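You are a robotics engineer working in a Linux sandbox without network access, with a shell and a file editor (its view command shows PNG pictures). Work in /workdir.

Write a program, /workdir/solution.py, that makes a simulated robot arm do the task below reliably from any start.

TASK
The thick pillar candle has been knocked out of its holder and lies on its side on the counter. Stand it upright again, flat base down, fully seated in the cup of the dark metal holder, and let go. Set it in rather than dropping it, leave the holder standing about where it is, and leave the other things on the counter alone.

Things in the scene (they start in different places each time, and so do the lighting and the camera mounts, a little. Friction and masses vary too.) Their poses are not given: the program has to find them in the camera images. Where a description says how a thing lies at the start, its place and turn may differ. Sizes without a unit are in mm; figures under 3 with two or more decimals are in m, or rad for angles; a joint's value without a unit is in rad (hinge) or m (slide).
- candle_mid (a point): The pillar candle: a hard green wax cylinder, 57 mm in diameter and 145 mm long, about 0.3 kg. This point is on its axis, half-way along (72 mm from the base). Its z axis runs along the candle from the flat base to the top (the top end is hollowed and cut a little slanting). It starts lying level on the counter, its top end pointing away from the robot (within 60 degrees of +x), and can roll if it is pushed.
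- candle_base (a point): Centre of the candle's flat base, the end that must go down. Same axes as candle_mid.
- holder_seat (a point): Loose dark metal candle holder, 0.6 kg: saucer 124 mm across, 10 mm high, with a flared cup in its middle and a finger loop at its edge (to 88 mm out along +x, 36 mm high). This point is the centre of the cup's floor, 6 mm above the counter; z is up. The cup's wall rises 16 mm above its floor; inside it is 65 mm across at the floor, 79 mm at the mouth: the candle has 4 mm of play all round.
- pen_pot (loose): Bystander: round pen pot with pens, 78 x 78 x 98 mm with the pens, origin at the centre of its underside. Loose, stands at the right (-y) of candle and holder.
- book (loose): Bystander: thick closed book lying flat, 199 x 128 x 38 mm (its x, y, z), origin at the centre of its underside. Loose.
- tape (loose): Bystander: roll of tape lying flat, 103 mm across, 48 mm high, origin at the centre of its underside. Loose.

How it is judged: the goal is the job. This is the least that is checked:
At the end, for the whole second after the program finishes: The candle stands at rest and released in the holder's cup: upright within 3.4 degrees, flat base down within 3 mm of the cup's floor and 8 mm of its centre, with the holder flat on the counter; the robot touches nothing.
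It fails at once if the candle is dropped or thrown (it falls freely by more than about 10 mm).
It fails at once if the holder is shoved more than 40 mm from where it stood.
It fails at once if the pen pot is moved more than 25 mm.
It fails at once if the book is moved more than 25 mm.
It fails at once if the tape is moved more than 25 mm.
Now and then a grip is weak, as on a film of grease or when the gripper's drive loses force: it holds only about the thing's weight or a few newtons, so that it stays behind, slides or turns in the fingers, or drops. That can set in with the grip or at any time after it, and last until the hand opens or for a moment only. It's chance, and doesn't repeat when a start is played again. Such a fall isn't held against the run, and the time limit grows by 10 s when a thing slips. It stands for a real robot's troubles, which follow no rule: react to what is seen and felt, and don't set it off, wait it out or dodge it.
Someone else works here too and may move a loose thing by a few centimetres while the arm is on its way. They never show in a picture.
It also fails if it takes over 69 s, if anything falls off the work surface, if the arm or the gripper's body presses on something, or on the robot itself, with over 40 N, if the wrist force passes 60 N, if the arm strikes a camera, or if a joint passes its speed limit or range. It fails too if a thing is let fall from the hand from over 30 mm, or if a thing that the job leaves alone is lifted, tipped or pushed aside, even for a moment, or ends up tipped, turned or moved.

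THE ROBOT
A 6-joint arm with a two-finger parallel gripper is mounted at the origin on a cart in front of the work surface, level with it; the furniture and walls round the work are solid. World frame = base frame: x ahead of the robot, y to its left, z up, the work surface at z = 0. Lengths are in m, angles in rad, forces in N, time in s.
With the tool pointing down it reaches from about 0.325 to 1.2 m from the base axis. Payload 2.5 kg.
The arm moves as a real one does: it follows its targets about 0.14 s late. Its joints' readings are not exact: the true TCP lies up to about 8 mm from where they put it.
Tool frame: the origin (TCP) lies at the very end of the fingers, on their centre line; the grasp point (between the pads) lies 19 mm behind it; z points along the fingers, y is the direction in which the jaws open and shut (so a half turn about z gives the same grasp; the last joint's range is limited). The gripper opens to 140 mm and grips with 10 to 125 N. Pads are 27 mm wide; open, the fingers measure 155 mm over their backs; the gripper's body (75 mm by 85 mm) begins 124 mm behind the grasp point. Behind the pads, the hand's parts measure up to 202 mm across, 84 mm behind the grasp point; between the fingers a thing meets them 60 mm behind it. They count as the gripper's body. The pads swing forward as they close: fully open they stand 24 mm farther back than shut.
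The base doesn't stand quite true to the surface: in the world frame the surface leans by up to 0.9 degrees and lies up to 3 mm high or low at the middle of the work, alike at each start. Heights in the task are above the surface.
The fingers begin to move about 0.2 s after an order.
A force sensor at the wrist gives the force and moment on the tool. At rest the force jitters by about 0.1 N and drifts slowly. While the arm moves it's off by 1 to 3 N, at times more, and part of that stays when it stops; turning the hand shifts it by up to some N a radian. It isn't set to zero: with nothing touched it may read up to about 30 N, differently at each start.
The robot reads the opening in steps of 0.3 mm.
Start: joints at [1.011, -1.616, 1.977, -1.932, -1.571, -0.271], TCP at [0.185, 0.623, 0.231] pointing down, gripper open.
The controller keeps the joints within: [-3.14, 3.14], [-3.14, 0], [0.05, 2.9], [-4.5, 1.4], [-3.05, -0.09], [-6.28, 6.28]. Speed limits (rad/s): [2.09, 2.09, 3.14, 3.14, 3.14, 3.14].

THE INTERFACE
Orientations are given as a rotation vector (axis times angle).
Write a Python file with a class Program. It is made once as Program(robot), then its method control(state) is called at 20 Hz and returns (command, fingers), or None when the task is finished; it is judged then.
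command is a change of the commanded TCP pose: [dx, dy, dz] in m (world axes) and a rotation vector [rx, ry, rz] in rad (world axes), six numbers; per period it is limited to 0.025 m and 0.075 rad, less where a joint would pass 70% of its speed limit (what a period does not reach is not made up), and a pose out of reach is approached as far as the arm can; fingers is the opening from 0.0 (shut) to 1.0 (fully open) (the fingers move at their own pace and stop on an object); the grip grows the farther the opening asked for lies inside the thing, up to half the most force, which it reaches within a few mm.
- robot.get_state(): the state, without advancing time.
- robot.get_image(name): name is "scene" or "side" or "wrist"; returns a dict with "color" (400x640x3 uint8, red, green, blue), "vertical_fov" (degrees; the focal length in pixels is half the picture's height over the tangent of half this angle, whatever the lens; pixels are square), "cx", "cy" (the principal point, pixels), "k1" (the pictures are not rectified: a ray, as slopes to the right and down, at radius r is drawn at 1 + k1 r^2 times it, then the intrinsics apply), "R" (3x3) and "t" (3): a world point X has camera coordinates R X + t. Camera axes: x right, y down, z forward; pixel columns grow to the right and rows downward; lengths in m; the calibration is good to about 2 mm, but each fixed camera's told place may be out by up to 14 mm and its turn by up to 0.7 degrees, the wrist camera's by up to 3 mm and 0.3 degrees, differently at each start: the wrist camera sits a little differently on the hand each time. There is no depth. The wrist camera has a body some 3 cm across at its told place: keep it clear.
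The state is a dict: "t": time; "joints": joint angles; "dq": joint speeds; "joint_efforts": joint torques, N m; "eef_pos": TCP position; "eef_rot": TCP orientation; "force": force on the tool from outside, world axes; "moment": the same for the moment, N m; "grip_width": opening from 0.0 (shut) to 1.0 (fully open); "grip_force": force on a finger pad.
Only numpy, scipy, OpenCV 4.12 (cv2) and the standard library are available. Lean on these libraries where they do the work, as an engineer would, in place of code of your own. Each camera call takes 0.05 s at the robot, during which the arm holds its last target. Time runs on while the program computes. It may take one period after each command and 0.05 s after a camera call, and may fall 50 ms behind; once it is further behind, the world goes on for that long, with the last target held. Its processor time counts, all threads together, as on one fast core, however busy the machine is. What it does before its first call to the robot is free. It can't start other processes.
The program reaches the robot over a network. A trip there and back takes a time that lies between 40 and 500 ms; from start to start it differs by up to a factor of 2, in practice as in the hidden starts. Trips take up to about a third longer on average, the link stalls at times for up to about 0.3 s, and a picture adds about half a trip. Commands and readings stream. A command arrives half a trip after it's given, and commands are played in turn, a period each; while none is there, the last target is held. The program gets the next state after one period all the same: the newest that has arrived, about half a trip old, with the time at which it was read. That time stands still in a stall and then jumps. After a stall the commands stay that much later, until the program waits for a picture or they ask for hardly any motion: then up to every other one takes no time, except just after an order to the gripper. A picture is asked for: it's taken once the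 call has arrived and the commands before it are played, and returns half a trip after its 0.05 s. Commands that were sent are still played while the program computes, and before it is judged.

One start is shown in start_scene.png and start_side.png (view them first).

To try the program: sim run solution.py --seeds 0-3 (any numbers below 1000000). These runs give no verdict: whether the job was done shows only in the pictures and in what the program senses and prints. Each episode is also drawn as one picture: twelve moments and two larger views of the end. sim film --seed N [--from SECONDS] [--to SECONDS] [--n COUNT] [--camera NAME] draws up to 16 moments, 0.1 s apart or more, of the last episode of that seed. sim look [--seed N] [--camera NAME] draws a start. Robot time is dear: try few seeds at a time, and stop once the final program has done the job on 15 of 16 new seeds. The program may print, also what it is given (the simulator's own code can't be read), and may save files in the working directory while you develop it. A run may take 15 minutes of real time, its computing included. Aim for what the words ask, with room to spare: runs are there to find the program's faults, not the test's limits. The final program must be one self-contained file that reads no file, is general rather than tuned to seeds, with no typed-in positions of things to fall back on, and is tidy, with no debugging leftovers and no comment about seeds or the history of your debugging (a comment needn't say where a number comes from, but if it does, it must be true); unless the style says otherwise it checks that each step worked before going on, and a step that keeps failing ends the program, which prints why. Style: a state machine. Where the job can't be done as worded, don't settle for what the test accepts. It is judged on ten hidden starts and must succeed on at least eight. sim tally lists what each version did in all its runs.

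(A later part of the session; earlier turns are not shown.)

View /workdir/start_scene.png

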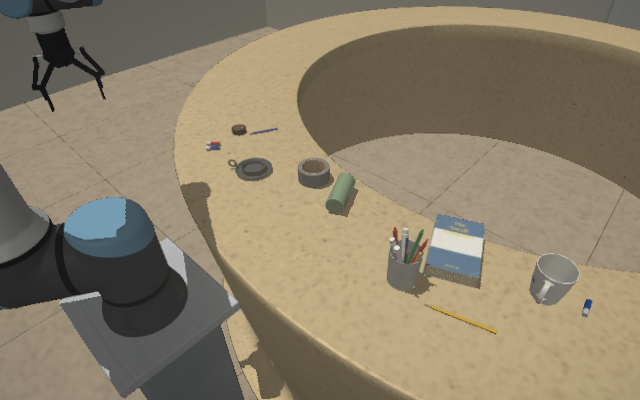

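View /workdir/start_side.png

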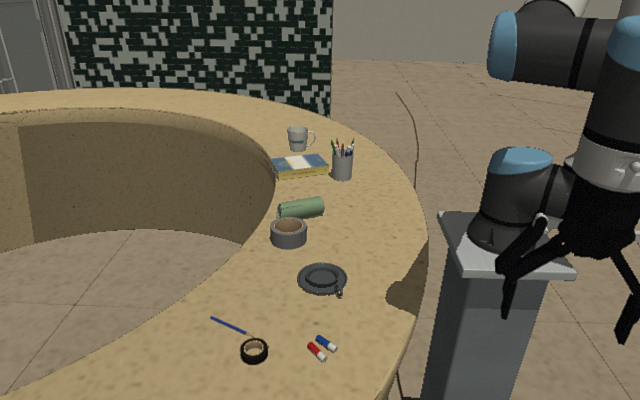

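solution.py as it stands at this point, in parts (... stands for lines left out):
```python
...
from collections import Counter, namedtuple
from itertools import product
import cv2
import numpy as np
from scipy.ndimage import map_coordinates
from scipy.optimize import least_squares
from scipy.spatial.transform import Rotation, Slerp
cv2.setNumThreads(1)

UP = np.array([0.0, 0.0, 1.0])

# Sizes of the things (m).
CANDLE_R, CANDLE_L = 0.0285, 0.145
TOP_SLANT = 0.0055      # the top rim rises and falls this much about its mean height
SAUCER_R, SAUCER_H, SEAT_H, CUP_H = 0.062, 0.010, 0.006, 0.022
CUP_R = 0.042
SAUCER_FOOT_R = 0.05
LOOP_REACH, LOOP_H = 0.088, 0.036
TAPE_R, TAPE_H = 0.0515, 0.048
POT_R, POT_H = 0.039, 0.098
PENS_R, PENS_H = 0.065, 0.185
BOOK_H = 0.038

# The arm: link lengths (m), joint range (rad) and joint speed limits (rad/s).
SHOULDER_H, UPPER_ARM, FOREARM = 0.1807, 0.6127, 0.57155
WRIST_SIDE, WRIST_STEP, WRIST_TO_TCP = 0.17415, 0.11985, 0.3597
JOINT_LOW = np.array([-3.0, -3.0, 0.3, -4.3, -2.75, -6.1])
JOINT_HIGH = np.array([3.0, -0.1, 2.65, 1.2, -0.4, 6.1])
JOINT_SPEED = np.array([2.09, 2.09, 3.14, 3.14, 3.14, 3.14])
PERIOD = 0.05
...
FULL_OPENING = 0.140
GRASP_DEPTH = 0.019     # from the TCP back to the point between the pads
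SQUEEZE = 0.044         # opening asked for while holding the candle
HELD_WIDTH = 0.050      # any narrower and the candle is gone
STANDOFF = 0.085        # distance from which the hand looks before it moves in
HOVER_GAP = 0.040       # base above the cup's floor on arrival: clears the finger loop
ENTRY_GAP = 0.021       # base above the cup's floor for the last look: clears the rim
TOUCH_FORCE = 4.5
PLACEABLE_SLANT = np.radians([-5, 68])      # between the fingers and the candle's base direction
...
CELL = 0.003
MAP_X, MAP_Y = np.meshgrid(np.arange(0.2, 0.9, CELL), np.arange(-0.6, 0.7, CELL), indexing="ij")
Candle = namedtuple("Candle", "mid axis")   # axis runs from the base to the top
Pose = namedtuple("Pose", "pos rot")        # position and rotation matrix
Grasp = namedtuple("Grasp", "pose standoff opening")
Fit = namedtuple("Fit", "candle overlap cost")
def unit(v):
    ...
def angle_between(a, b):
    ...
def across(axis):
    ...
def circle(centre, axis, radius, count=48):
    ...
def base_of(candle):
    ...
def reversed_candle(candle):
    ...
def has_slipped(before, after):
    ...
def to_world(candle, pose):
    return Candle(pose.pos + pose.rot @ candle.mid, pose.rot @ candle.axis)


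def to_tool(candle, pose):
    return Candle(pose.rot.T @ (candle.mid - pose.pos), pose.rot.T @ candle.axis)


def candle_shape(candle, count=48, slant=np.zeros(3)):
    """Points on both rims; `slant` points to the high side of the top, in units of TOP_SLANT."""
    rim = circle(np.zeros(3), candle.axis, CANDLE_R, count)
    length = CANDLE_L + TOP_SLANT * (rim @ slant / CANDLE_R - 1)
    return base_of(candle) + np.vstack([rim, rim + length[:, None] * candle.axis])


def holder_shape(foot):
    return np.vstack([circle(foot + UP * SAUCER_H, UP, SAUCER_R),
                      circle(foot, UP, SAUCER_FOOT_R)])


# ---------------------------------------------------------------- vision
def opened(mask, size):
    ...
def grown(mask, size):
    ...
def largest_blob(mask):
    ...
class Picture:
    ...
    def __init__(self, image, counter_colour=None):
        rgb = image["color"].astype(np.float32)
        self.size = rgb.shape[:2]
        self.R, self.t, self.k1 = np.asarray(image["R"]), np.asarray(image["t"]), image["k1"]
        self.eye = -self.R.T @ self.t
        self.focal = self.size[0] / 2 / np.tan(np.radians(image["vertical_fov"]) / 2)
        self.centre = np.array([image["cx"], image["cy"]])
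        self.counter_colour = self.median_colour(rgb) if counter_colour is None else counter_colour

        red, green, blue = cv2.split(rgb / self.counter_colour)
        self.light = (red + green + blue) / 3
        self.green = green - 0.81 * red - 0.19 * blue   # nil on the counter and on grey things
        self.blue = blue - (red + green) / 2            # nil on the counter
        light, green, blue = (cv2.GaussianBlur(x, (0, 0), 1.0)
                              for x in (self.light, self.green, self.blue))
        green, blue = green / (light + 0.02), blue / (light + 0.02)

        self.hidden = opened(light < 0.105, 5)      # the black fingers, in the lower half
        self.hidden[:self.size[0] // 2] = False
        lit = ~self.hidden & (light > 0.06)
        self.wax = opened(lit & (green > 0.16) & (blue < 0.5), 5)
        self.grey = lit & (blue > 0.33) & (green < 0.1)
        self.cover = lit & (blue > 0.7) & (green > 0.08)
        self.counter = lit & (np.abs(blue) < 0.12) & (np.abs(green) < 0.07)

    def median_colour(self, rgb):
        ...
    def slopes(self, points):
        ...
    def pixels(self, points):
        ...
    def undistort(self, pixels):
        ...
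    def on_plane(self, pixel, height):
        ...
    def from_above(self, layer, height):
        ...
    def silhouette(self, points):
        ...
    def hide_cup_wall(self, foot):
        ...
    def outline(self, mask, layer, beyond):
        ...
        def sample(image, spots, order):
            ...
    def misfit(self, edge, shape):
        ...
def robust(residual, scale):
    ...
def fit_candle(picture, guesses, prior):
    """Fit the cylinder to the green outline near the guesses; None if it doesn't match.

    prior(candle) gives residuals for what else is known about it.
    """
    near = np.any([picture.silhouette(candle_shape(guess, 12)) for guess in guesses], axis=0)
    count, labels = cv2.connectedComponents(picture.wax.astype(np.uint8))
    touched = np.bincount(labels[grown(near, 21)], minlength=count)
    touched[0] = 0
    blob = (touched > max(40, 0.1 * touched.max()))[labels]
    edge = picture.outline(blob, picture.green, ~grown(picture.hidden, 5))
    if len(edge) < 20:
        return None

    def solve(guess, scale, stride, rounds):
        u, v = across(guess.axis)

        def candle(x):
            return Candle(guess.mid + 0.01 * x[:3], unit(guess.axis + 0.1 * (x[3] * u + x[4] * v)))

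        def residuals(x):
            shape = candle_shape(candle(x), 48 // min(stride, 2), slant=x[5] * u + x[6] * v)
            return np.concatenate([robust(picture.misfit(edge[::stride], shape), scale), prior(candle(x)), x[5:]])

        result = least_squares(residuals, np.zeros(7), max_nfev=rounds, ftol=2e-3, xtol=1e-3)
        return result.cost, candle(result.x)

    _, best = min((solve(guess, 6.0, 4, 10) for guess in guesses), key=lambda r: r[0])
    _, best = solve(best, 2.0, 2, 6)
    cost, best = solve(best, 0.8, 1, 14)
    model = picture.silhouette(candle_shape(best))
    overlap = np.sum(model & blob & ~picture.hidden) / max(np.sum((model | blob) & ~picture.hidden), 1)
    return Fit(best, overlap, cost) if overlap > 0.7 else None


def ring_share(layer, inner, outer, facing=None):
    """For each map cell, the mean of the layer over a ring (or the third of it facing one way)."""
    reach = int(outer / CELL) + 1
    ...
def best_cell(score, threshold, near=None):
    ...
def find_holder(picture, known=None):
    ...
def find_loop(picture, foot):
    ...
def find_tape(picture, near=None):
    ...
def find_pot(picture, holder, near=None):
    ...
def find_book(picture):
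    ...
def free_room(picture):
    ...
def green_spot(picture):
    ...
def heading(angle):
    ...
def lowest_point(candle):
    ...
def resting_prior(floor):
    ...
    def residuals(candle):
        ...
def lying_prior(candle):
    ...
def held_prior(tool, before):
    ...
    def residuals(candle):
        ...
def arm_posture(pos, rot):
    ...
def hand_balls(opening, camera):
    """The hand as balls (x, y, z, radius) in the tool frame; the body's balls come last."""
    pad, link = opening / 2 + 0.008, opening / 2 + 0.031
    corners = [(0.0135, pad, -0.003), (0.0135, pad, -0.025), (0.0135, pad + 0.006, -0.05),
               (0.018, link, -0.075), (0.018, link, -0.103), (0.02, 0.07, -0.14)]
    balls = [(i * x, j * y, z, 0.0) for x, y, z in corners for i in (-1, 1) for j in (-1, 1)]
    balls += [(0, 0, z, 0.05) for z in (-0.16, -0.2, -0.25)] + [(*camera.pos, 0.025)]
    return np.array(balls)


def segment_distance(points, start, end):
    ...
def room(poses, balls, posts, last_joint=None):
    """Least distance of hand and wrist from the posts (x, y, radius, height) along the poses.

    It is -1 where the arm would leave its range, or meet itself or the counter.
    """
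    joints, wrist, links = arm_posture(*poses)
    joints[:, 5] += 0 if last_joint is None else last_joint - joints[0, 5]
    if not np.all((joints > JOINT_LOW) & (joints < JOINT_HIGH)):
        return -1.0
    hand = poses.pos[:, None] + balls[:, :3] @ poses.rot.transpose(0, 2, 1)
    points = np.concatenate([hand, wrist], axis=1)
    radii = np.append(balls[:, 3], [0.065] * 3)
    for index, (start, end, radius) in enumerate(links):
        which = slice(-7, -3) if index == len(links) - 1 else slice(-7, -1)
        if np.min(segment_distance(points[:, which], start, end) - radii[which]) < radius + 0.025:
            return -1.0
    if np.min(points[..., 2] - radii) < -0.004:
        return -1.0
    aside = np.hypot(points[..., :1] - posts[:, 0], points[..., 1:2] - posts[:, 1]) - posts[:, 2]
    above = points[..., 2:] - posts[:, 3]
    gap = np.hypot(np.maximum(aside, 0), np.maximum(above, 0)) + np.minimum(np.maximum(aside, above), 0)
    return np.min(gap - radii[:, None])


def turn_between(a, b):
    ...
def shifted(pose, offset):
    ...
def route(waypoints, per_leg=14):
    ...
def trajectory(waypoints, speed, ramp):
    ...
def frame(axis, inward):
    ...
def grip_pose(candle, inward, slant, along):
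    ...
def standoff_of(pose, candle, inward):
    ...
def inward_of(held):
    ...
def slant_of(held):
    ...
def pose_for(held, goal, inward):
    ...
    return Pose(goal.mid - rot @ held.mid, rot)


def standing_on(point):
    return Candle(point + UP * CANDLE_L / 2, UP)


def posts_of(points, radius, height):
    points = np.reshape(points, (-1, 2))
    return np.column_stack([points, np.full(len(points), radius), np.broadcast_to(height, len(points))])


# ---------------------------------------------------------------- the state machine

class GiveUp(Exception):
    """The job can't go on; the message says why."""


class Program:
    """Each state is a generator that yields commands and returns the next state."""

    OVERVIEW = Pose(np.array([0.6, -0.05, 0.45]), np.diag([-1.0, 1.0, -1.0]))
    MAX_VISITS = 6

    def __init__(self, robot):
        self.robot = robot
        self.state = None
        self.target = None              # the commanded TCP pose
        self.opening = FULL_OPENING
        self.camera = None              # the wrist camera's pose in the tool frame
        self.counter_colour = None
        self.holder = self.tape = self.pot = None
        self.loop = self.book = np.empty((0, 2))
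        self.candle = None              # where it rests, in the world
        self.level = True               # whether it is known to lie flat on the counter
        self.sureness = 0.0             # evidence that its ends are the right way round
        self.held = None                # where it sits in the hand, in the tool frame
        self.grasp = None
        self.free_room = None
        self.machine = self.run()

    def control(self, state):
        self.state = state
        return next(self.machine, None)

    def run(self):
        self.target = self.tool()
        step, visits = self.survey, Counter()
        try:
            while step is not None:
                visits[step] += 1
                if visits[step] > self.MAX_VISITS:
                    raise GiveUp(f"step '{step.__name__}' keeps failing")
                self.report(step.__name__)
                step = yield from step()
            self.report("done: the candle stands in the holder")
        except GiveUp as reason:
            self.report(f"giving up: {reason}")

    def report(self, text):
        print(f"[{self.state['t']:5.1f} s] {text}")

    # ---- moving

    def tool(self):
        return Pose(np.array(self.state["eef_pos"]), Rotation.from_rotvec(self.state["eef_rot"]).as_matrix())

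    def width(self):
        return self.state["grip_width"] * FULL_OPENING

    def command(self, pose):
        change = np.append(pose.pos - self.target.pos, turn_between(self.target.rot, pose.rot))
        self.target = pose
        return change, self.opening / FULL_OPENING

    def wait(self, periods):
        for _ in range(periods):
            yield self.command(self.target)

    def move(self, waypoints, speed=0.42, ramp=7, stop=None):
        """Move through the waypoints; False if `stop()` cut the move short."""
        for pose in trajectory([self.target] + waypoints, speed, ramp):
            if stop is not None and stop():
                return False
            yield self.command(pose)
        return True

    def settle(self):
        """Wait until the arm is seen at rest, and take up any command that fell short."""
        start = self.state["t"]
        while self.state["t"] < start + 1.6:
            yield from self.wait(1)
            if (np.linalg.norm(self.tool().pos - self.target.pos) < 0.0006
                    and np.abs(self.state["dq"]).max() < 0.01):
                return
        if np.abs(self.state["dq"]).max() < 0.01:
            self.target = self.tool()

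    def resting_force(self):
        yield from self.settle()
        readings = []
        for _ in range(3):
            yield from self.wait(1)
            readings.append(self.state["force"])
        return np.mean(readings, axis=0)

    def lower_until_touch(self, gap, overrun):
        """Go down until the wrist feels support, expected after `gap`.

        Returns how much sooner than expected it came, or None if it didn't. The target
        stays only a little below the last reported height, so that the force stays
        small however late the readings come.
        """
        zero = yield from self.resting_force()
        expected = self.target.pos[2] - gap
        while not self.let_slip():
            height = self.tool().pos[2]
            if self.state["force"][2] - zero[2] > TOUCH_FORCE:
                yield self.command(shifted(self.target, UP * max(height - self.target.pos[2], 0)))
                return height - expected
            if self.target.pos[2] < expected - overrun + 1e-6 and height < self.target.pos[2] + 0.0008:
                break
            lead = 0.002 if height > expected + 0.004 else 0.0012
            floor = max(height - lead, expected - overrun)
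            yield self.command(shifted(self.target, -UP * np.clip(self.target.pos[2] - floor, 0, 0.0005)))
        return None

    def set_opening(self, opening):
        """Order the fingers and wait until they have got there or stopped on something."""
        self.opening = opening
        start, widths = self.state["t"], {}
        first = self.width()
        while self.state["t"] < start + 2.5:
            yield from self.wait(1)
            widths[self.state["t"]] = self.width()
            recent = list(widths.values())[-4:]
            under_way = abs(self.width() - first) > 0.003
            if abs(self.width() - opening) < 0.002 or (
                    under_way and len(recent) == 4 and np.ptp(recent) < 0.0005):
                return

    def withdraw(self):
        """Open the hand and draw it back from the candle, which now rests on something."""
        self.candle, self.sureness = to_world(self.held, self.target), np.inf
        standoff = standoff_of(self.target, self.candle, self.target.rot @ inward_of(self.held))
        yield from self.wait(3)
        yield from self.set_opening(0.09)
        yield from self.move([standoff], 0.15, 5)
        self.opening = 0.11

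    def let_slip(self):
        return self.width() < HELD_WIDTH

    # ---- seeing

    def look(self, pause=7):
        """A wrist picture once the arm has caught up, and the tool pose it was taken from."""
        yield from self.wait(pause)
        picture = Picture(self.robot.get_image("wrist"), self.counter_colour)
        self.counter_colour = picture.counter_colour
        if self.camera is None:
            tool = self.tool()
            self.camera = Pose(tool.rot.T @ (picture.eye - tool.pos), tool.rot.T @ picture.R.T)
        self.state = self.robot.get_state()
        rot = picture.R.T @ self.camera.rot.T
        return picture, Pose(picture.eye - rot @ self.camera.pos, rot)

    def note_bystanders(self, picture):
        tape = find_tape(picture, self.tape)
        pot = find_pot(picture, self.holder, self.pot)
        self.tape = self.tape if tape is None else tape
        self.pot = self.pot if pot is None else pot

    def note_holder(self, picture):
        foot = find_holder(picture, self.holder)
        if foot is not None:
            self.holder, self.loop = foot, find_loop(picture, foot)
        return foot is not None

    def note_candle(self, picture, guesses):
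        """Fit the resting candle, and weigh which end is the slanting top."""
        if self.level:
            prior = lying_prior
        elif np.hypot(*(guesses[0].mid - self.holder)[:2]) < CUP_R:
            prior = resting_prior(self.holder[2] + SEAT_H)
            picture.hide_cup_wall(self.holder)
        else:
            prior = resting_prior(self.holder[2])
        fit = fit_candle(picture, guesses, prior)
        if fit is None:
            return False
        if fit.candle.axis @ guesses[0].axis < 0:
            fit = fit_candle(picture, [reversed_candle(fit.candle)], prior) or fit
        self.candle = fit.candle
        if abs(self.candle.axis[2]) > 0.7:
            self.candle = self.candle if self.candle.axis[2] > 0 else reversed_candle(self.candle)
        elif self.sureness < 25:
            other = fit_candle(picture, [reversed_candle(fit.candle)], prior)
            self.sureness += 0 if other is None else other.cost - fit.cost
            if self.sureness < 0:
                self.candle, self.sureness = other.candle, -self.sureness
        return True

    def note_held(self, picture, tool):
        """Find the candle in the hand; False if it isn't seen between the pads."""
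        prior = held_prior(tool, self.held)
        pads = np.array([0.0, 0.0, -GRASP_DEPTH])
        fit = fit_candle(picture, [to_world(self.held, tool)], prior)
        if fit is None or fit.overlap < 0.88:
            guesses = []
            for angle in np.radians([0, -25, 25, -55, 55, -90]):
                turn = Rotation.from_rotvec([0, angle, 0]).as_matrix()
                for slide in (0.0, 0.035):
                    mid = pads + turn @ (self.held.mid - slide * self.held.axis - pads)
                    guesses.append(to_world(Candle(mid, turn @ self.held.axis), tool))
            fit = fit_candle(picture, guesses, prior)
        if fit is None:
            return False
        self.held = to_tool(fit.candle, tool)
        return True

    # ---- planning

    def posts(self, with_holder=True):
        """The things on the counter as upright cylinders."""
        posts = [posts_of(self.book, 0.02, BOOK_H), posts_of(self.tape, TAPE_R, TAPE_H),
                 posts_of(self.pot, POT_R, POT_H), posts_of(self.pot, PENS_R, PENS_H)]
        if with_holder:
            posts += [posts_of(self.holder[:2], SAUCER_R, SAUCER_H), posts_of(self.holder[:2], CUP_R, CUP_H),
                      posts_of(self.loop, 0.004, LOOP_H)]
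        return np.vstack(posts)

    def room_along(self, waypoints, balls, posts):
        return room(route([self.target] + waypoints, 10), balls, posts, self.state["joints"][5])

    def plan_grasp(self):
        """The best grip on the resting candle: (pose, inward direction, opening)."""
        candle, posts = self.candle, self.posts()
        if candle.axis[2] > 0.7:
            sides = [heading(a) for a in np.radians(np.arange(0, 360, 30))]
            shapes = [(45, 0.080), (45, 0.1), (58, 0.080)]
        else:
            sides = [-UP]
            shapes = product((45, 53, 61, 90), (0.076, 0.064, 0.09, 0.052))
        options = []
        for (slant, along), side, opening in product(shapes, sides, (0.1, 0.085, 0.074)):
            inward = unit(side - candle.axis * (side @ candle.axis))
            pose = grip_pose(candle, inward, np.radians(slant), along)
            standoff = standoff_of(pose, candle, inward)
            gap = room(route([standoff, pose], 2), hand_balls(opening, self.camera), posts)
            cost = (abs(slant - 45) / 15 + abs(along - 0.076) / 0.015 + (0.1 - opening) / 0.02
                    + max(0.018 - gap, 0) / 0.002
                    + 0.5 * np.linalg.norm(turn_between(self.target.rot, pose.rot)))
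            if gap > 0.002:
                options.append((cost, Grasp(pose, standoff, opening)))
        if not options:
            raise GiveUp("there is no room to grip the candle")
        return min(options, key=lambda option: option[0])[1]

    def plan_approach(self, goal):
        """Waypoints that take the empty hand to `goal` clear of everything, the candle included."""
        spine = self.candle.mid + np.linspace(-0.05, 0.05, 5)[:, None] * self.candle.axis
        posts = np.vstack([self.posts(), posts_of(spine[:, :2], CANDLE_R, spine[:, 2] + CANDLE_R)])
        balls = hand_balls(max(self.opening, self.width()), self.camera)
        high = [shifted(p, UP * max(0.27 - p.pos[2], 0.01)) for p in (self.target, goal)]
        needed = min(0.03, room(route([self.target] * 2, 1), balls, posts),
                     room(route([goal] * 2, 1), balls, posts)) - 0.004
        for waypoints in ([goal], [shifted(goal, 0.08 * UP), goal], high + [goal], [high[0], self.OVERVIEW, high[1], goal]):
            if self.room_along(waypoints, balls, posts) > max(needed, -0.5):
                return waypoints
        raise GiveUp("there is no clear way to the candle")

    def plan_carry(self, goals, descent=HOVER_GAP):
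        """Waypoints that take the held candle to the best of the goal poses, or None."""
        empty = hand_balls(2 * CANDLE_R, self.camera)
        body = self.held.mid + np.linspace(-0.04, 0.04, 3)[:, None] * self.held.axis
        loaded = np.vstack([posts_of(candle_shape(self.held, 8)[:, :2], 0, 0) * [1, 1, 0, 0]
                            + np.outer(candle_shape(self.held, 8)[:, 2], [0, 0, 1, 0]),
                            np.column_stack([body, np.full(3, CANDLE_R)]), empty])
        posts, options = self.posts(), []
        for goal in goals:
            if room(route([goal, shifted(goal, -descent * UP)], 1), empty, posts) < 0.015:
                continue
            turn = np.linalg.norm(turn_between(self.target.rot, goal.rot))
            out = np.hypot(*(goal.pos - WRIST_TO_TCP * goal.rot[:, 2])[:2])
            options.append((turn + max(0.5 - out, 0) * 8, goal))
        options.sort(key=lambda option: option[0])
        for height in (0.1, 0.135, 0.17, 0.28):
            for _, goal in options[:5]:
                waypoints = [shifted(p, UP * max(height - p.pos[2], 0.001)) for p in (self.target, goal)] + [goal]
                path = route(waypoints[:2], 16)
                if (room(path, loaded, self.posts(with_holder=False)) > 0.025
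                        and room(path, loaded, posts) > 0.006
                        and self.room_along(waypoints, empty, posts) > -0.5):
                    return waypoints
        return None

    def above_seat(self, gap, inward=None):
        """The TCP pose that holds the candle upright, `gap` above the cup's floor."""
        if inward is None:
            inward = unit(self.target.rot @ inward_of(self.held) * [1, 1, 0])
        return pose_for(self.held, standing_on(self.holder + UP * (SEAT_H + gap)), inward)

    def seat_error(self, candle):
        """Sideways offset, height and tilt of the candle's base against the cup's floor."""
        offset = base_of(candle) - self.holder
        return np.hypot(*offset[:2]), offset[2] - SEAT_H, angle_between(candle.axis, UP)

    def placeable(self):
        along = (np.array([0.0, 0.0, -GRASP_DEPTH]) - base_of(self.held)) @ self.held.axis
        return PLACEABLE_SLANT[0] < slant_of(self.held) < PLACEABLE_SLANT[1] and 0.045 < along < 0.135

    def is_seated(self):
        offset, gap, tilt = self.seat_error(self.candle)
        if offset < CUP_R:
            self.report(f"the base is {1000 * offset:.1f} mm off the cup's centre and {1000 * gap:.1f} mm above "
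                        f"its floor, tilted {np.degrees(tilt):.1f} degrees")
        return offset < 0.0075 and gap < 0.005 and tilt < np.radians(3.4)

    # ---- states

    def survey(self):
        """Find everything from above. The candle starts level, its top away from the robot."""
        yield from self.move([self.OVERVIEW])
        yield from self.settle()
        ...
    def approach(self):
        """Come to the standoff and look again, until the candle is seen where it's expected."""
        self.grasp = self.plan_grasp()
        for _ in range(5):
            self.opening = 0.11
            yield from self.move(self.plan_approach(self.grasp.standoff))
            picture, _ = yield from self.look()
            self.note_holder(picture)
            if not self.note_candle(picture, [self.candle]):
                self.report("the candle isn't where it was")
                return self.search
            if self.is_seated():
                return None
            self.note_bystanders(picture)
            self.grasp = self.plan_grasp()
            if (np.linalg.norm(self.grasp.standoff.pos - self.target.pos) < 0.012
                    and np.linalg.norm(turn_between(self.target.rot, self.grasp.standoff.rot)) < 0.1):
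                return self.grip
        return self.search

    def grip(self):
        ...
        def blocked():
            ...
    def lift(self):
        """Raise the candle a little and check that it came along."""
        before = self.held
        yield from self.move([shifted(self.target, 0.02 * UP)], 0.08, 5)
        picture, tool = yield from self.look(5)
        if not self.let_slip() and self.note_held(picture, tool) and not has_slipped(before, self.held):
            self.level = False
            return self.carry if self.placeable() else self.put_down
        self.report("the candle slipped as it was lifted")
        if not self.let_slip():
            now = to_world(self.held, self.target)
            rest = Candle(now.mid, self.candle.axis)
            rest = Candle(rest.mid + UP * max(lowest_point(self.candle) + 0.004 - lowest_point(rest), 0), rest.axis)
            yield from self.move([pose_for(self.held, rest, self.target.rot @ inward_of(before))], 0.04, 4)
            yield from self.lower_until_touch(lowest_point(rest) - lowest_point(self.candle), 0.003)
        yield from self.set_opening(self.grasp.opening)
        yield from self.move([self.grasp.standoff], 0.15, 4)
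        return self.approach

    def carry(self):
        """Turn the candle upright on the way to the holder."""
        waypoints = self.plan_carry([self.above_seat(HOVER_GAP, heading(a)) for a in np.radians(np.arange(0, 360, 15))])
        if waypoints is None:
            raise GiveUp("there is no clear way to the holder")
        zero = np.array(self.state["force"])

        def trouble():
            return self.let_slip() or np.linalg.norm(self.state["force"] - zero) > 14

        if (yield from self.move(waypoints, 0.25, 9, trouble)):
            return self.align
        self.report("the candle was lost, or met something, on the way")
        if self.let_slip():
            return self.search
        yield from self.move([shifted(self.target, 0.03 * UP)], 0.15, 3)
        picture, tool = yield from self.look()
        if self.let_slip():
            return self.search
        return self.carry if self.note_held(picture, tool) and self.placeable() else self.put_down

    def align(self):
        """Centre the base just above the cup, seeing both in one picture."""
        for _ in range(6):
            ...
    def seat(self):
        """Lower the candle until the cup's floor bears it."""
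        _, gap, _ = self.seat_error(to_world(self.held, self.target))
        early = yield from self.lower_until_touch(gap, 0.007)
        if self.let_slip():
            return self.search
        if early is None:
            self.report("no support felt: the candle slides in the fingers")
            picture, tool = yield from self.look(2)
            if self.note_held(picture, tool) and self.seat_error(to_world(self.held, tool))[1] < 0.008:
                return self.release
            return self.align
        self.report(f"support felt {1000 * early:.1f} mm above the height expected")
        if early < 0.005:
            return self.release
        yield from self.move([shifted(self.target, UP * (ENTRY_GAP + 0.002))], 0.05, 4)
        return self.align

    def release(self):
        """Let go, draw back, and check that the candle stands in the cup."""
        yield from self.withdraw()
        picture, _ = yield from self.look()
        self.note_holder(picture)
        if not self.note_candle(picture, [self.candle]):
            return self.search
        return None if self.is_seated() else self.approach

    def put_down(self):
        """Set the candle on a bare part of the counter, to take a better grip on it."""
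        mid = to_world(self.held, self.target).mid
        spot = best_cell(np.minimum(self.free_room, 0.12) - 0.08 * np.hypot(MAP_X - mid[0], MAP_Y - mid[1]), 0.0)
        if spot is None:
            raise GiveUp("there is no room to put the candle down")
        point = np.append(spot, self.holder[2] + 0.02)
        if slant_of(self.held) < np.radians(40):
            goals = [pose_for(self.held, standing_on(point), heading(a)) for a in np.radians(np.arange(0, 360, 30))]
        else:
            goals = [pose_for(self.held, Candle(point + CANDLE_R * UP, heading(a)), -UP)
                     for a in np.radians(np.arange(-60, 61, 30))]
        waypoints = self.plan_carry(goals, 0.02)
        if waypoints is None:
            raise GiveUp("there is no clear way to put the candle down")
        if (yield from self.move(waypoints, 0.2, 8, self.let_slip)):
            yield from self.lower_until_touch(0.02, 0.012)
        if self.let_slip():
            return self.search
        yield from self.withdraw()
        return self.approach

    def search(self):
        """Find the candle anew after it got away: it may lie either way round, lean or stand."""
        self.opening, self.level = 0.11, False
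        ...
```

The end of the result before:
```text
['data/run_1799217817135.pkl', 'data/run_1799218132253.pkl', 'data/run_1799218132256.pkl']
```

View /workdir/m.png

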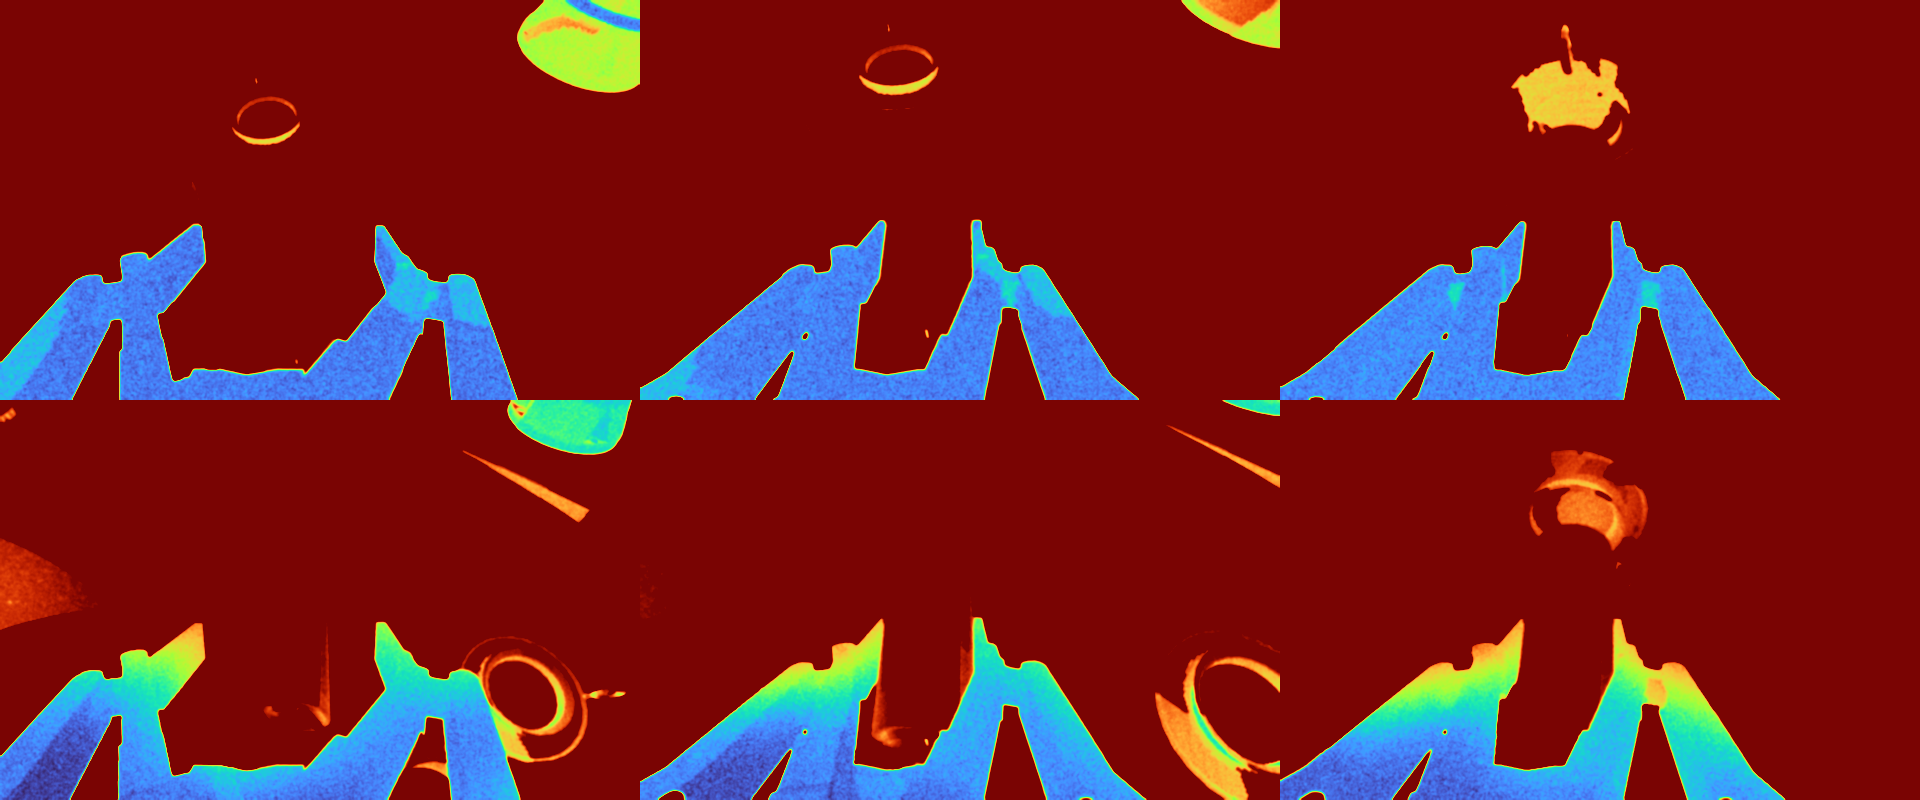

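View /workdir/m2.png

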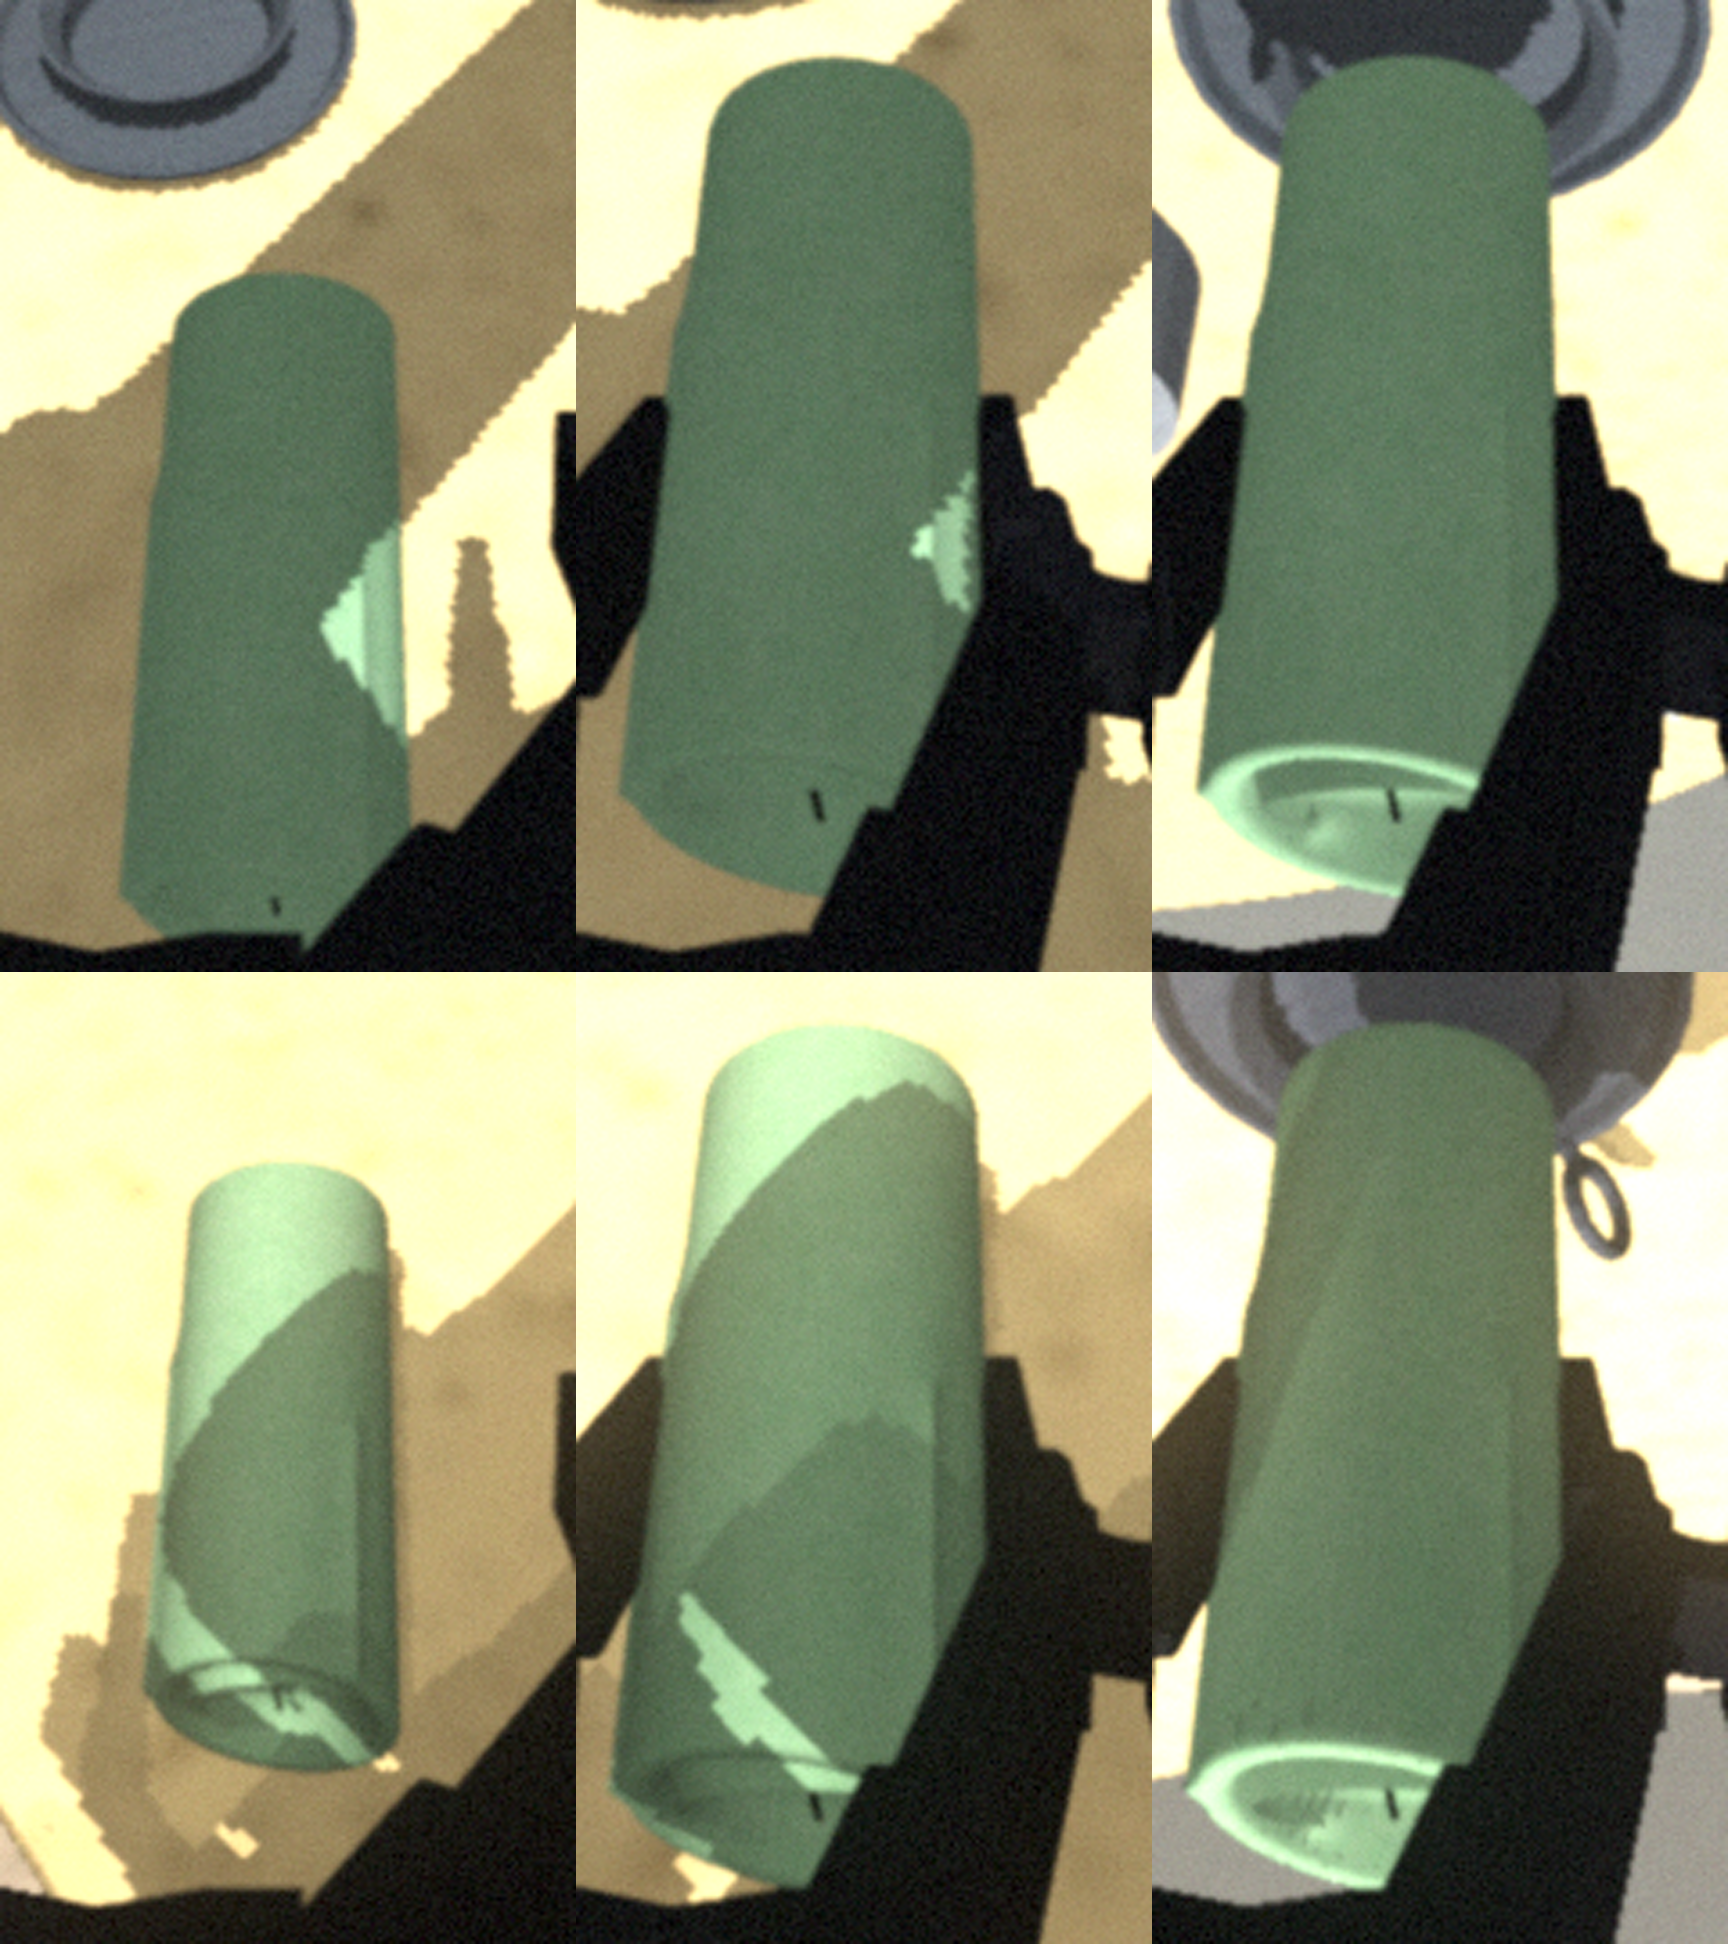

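```bash
cd /workdir; cat > ed.py <<'E'
s=open('solution.py').read()
def rep(a,b,new):
    global s
    i=s.index(a); j=s.index(b,i) if b else len(s); s=s[:i]+new+s[j:]
def sub(a,b):
    global s
    assert a in s,a
    s=s.replace(a,b)
def save(): open('solution.py','w').write(s)
E
python3 - <<'E'
from ed import *
rep("        self.hidden = opened(light","        self.grey =",'''        self.wax = opened((light > 0.1) & (green > 0.16) & (blue < 0.5), 5)
        # The black fingers fill part of the lower half; glare can make them fairly bright.
        self.hidden = opened((light < 0.29 * np.percentile(light[::4, ::4], 85)) & ~self.wax, 3)
        self.hidden[:self.size[0] // 2] = False
        lit = ~self.hidden & (light > 0.06)
''')
sub("SAUCER_R, SAUCER_H, SEAT_H","DRIP_START, DRIP = 0.05, 0.0006     # above this height, wax drips thicken it by about this much\nSAUCER_R, SAUCER_H, SEAT_H")
rep("def candle_shape","def holder_shape",'''def candle_shape(candle, count=48, slant=0.0, start=0.0, radius=CANDLE_R):
    """Points on the top rim and on a ring `start` above the base.

    `slant` points to the high side of the top, in units of TOP_SLANT.
    """
    ring = circle(np.zeros(3), candle.axis, radius, count)
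    length = CANDLE_L + TOP_SLANT * (np.sum(ring * slant, axis=1, keepdims=True) / radius - 1)
    return base_of(candle) + np.vstack([ring + start * candle.axis, ring + length * candle.axis])


''')
rep("        def residuals(x):\n            shape = candle_shape","        return result.cost",'''        def residuals(x):
            slant = x[5] * u + x[6] * v
            misfit = picture.misfit(edge[::stride], candle_shape(candle(x), 48 // min(stride, 2), slant))
            if stride == 1:
                drips = candle_shape(candle(x), 48, slant, DRIP_START, CANDLE_R + DRIP * (1 + x[7]))
                misfit = np.minimum(misfit, picture.misfit(edge, drips + DRIP * (x[8] * u + x[9] * v)))
            # Something in front can move an edge inwards, but hardly outwards.
            outside = np.maximum(misfit - 3 * scale, 0) / (6 * scale)
            return np.concatenate([robust(misfit, scale) + np.log1p(outside), prior(candle(x)), 1.5 * x[5:]])

        result = least_squares(residuals, np.zeros(10 if stride == 1 else 7),
                               max_nfev=rounds, ftol=2e-3, xtol=1e-3)
''')
sub("if overlap > 0.7 else","if overlap > 0.78 else")
sub("PENS_R, PENS_H = 0.065, 0.185","PEN_TIERS = ((0.048, 0.098, 0.13), (0.062, 0.13, 0.185))   # the pens fan out: radius, from, to")
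rep("def posts_of","# -----",'''def posts_of(points, radius, top, bottom=-1.0):
    """Upright cylinders, as rows of x, y, radius, top and bottom."""
    x, y = np.reshape(points, (-1, 2)).T
    return np.column_stack(np.broadcast_arrays(x, y, radius, top, bottom))


''')
sub("above = points[..., 2:] - posts[:, 3]","above = np.maximum(points[..., 2:] - posts[:, 3], posts[:, 4] - points[..., 2:])")
sub("the posts (x, y, radius, height) along","the posts along")
sub("posts_of(self.pot, POT_R, POT_H), posts_of(self.pot, PENS_R, PENS_H)]","posts_of(self.pot, POT_R, POT_H)]\n        posts += [posts_of(self.pot, radius, top, bottom) for radius, bottom, top in PEN_TIERS]")
sub("(0.02, 0.07, -0.14)]","(0.018, (link + 0.066) / 2, -0.14),\n               (0.015, 0.066, -0.185)]")
rep("        body = self.held.mid +","        posts, options",'''        rims = candle_shape(self.held, 8)
        body = self.held.mid + np.linspace(-0.04, 0.04, 3)[:, None] * self.held.axis
        loaded = np.vstack([np.column_stack([rims, np.zeros(len(rims))]),
                            np.column_stack([body, np.full(len(body), CANDLE_R)]), empty])
''')
sub('''        if fit is None:
            return False
        self.held = to''','''        if fit is not None and self.in_cup(fit.candle):
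            picture.hide_cup_wall(self.holder)
            fit = fit_candle(picture, [fit.candle], prior)
        if fit is None:
            return False
        self.held = to''')
sub("elif np.hypot(*(guesses[0].mid - self.holder)[:2]) < CUP_R:","elif self.in_cup(guesses[0]):")
rep("    def is_seated","    # ---- states",'''    def in_cup(self, candle):
        offset, gap, tilt = self.seat_error(candle)
        return offset < 0.016 and gap < CUP_H - SEAT_H and tilt < 0.4

''')
sub('''            if self.is_seated():
                return None
''','''            if self.in_cup(self.candle) and not self.ill_seated:
                return self.inspect
''')
sub("        self.free_room = None\n","        self.free_room = None\n        self.ill_seated = False\n")
sub('''            self.level = False
            return self.carry''','''            self.level = self.ill_seated = False
            return self.carry''')
sub('''            if self.let_slip():
                return self.search
            if not self.note_held(picture, tool):
                self.report("the candle isn't seen in the hand")
                return self.put_down
            if not self.note_holder(picture):
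''','''            if self.let_slip():
                return self.search
            holder_seen = self.note_holder(picture)
            if not self.note_held(picture, tool):
                self.report("the candle isn't seen in the hand")
                return self.put_down
            if not holder_seen:
''')
rep('''            self.report("no support felt''','''        self.report(f"support felt''','''            self.report("no support felt")
            before = self.held
            picture, tool = yield from self.look(2)
            # A candle that slides up through a weak grip is resting on the floor all the same.
            if self.note_held(picture, tool) and (self.held.mid - before.mid) @ before.axis > 0.004:
                if abs(self.seat_error(to_world(self.held, tool))[1]) < 0.004:
                    return self.release
            return self.align
''')
rep("    def release","    def put_down",'''    def release(self):
        """Let go and draw back."""
        yield from self.withdraw()
        return self.inspect

    def inspect(self):
        """Check that the candle stands in the cup.

        A picture shows lean and offset well only across its line of sight, so two are taken.
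        """
        normals, offsets = [], []
        for second in (False, True):
            if second:
                yield from self.move(self.plan_side_view())
            picture, _ = yield from self.look()
            self.note_holder(picture)
            if not self.note_candle(picture, [self.candle]):
                return self.search
            if not self.in_cup(self.candle):
                return self.approach
            normals.append(unit(np.cross(self.candle.axis, self.candle.mid - picture.eye)))
            offsets.append(normals[-1] @ (base_of(self.candle) - self.holder - SEAT_H * UP))
        tilt = np.degrees(np.arccos(abs(unit(np.cross(*normals))[2])))
        offset = np.linalg.norm(np.linalg.solve(np.array(normals)[:, :2], offsets))
        self.report(f"the candle stands {1000 * offset:.1f} mm off the cup's centre, tilted {tilt:.1f} degrees")
        self.ill_seated = tilt > 3.0 or offset > 0.007
        return self.approach if self.ill_seated else None

''')
sub('''    def plan_carry(''','''    def plan_side_view(self):
        """Waypoints to a view of the standing candle from about a quarter turn further round."""
        candle, balls = standing_on(self.holder + SEAT_H * UP), hand_balls(self.opening, self.camera)
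        facing = np.arctan2(*(self.holder - self.target.pos)[1::-1])
        for turn in np.radians([75, -75, 55, -55, 110, -110]):
            inward = heading(facing + turn)
            view = shifted(standoff_of(grip_pose(candle, inward, 0.6, 0.076), candle, inward), 0.085 * UP)
            waypoints = [Pose(self.target.pos + UP * max(view.pos[2] - self.target.pos[2], 0.001), self.target.rot), view]
            if self.room_along(waypoints, balls, self.posts()) > 0.02:
                return waypoints
        raise GiveUp("there is no room to check the candle from the side")

    def plan_carry(''')
sub("self.camera = None              #","self.camera = None              #")
save()
E
cat > replay.py <<'E'
import pickle,glob,sys,time
import solution as S
from solution import *
np.set_printoptions(precision=1,suppress=True,linewidth=150)
for f in sys.argv[1:]:
    log,ims,msgs,notes=pickle.load(open(f,'rb')); P0=Picture(ims[0][1]);col=P0.counter_colour
    st=ims[0][2]; R=Rotation.from_rotvec(st['eef_rot']).as_matrix(); cam=Pose(R.T@(P0.eye-st['eef_pos']),R.T@P0.R.T)
    held=None; print(f)
    for i,(n,im,st) in enumerate(ims[:9]):
        P=Picture(im,col); rot=P.R.T@cam.rot.T; tool=Pose(P.eye-rot@cam.pos,rot)
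        g=[Candle(*x) for k,t,x in notes if k==i and t=='c']
        if not g: continue
        t=time.process_time()
        if held is None:
            F=fit_candle(P,g,lying_prior); F2=fit_candle(P,[reversed_candle(g[0])],lying_prior); F3=fit_candle(P,g,lambda c:lying_prior(c)*[0,1])
            print(i,'lying',F.candle.mid*1e3,np.degrees(np.arctan2(*F.candle.axis[1::-1])).round(1),round(F.overlap,2),round(F.cost),F2 and round(F2.cost),'freez',F3.candle.mid[2]*1e3)
            if st['grip_force']>20: held=to_tool(F.candle,tool)
        elif st['grip_force']>20:
            F=fit_candle(P,[to_world(held,tool)],held_prior(tool,held)); F3=fit_candle(P,[to_world(held,tool)],lambda c:np.zeros(1))
            if F is None: print(i,'none');continue
            h=to_tool(F.candle,tool);h3=to_tool(F3.candle,tool); print(i,'held',base_of(h)*1e3,np.degrees(slant_of(h)).round(1),round(F.overlap,2),'free',base_of(h3)*1e3,np.degrees(slant_of(h3)).round(1),round(time.process_time()-t,2))
E
export OMP_NUM_THREADS=1; python3 replay.py data/run*; cat > t6.py <<'E'
import pickle,glob
from solution import *
log,ims,msgs,notes=pickle.load(open('data/run_1799218132253.pkl','rb'))
p=Program(None); P=Picture(ims[0][1]); p.state=ims[0][2]; p.target=t=p.tool(); p.camera=Pose(t.rot.T@(P.eye-t.pos),t.rot.T@P.R.T)
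p.candle=Candle(*notes[0][2]); p.note_holder(P); p.note_bystanders(P); p.book=find_book(P); print(p.pot,p.tape,len(p.book))
g=p.plan_grasp(); h=to_tool(p.candle,g.pose); print(np.degrees(slant_of(h)),h,g.opening,room(route([g.standoff,g.pose],4),hand_balls(g.opening,p.camera),p.posts()))
print(len(p.plan_approach(g.standoff)))
E
python3 t6.py
```

```text
data/run_1799217817135.pkl
0 lying [535.  129.4  26.5] 63.2 0.87 15 29 freez 5.905614495436063
1 lying [534.2 131.8  29.2] 63.8 0.96 14 42 freez 29.346005173264146
2 lying [534.  131.2  28.9] 63.8 0.95 13 57 freez 28.886955378984688
3 held [52.5  0.1 43.4] 45.1 0.95 free [52.2 -0.  43.5] 44.0 0.25
4 held [53.1 -0.1 43.9] 45.3 0.96 free [53.1 -0.1 43.9] 45.3 0.22
5 held [53.1 -0.  43.3] 45.3 0.96 free [53.1  0.  43.2] 45.4 0.28
6 held [51.6  0.1 39.7] 46.2 0.96 free [52.5  0.4 38.8] 49.1 0.22
7 held [53.2 -0.  43.2] 45.4 0.96 free [53.1 -0.  43.1] 45.4 0.22
8 held [53.2 -0.  43.3] 45.4 0.96 free [53.2 -0.  43.2] 45.6 0.21
data/run_1799218132253.pkl
0 lying [ 438.6 -300.7   25.9] -51.7 0.88 15 22 freez 6.698606022152126
data/run_1799218132256.pkl
0 lying [628.5 -42.7  25.8] 40.0 0.79 20 31 freez -3.066320414675348
1 lying [608.1 -52.   27.2] 41.4 0.91 37 88 freez 26.752686902914498
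2 lying [607.8 -52.5  26.4] 41.5 0.91 46 98 freez 25.97664275034696
3 lying [608.5 -50.8  29.1] 41.7 0.95 16 46 freez 29.121960157772925
4 held [53.5  0.6 36.6] 44.6 0.95 free [52.8  0.4 37.4] 42.2 0.2
5 held [54.   0.8 38. ] 44.9 0.89 free [54.3  1.2 42.2] 45.6 0.23
6 held [53.8  1.  39. ] 44.5 0.9 free [52.1  1.9 56.5] 39.7 0.22
7 held [53.7  1.1 39.6] 43.9 0.91 free [52.   2.  56.3] 39.1 0.25
8 held [53.6  1.1 37.3] 44.1 0.94 free [53.   1.2 38.4] 42.0 0.26
[ 0.383 -0.429] [ 0.653 -0.021] 46
90.0 Candle(mid=array([-2.05000000e-02, -1.73472348e-18, -1.90000000e-02]), axis=array([-1.00000000e+00, -5.55111512e-17, -6.12303177e-17])) 0.074 0.002637851256191426
1
```

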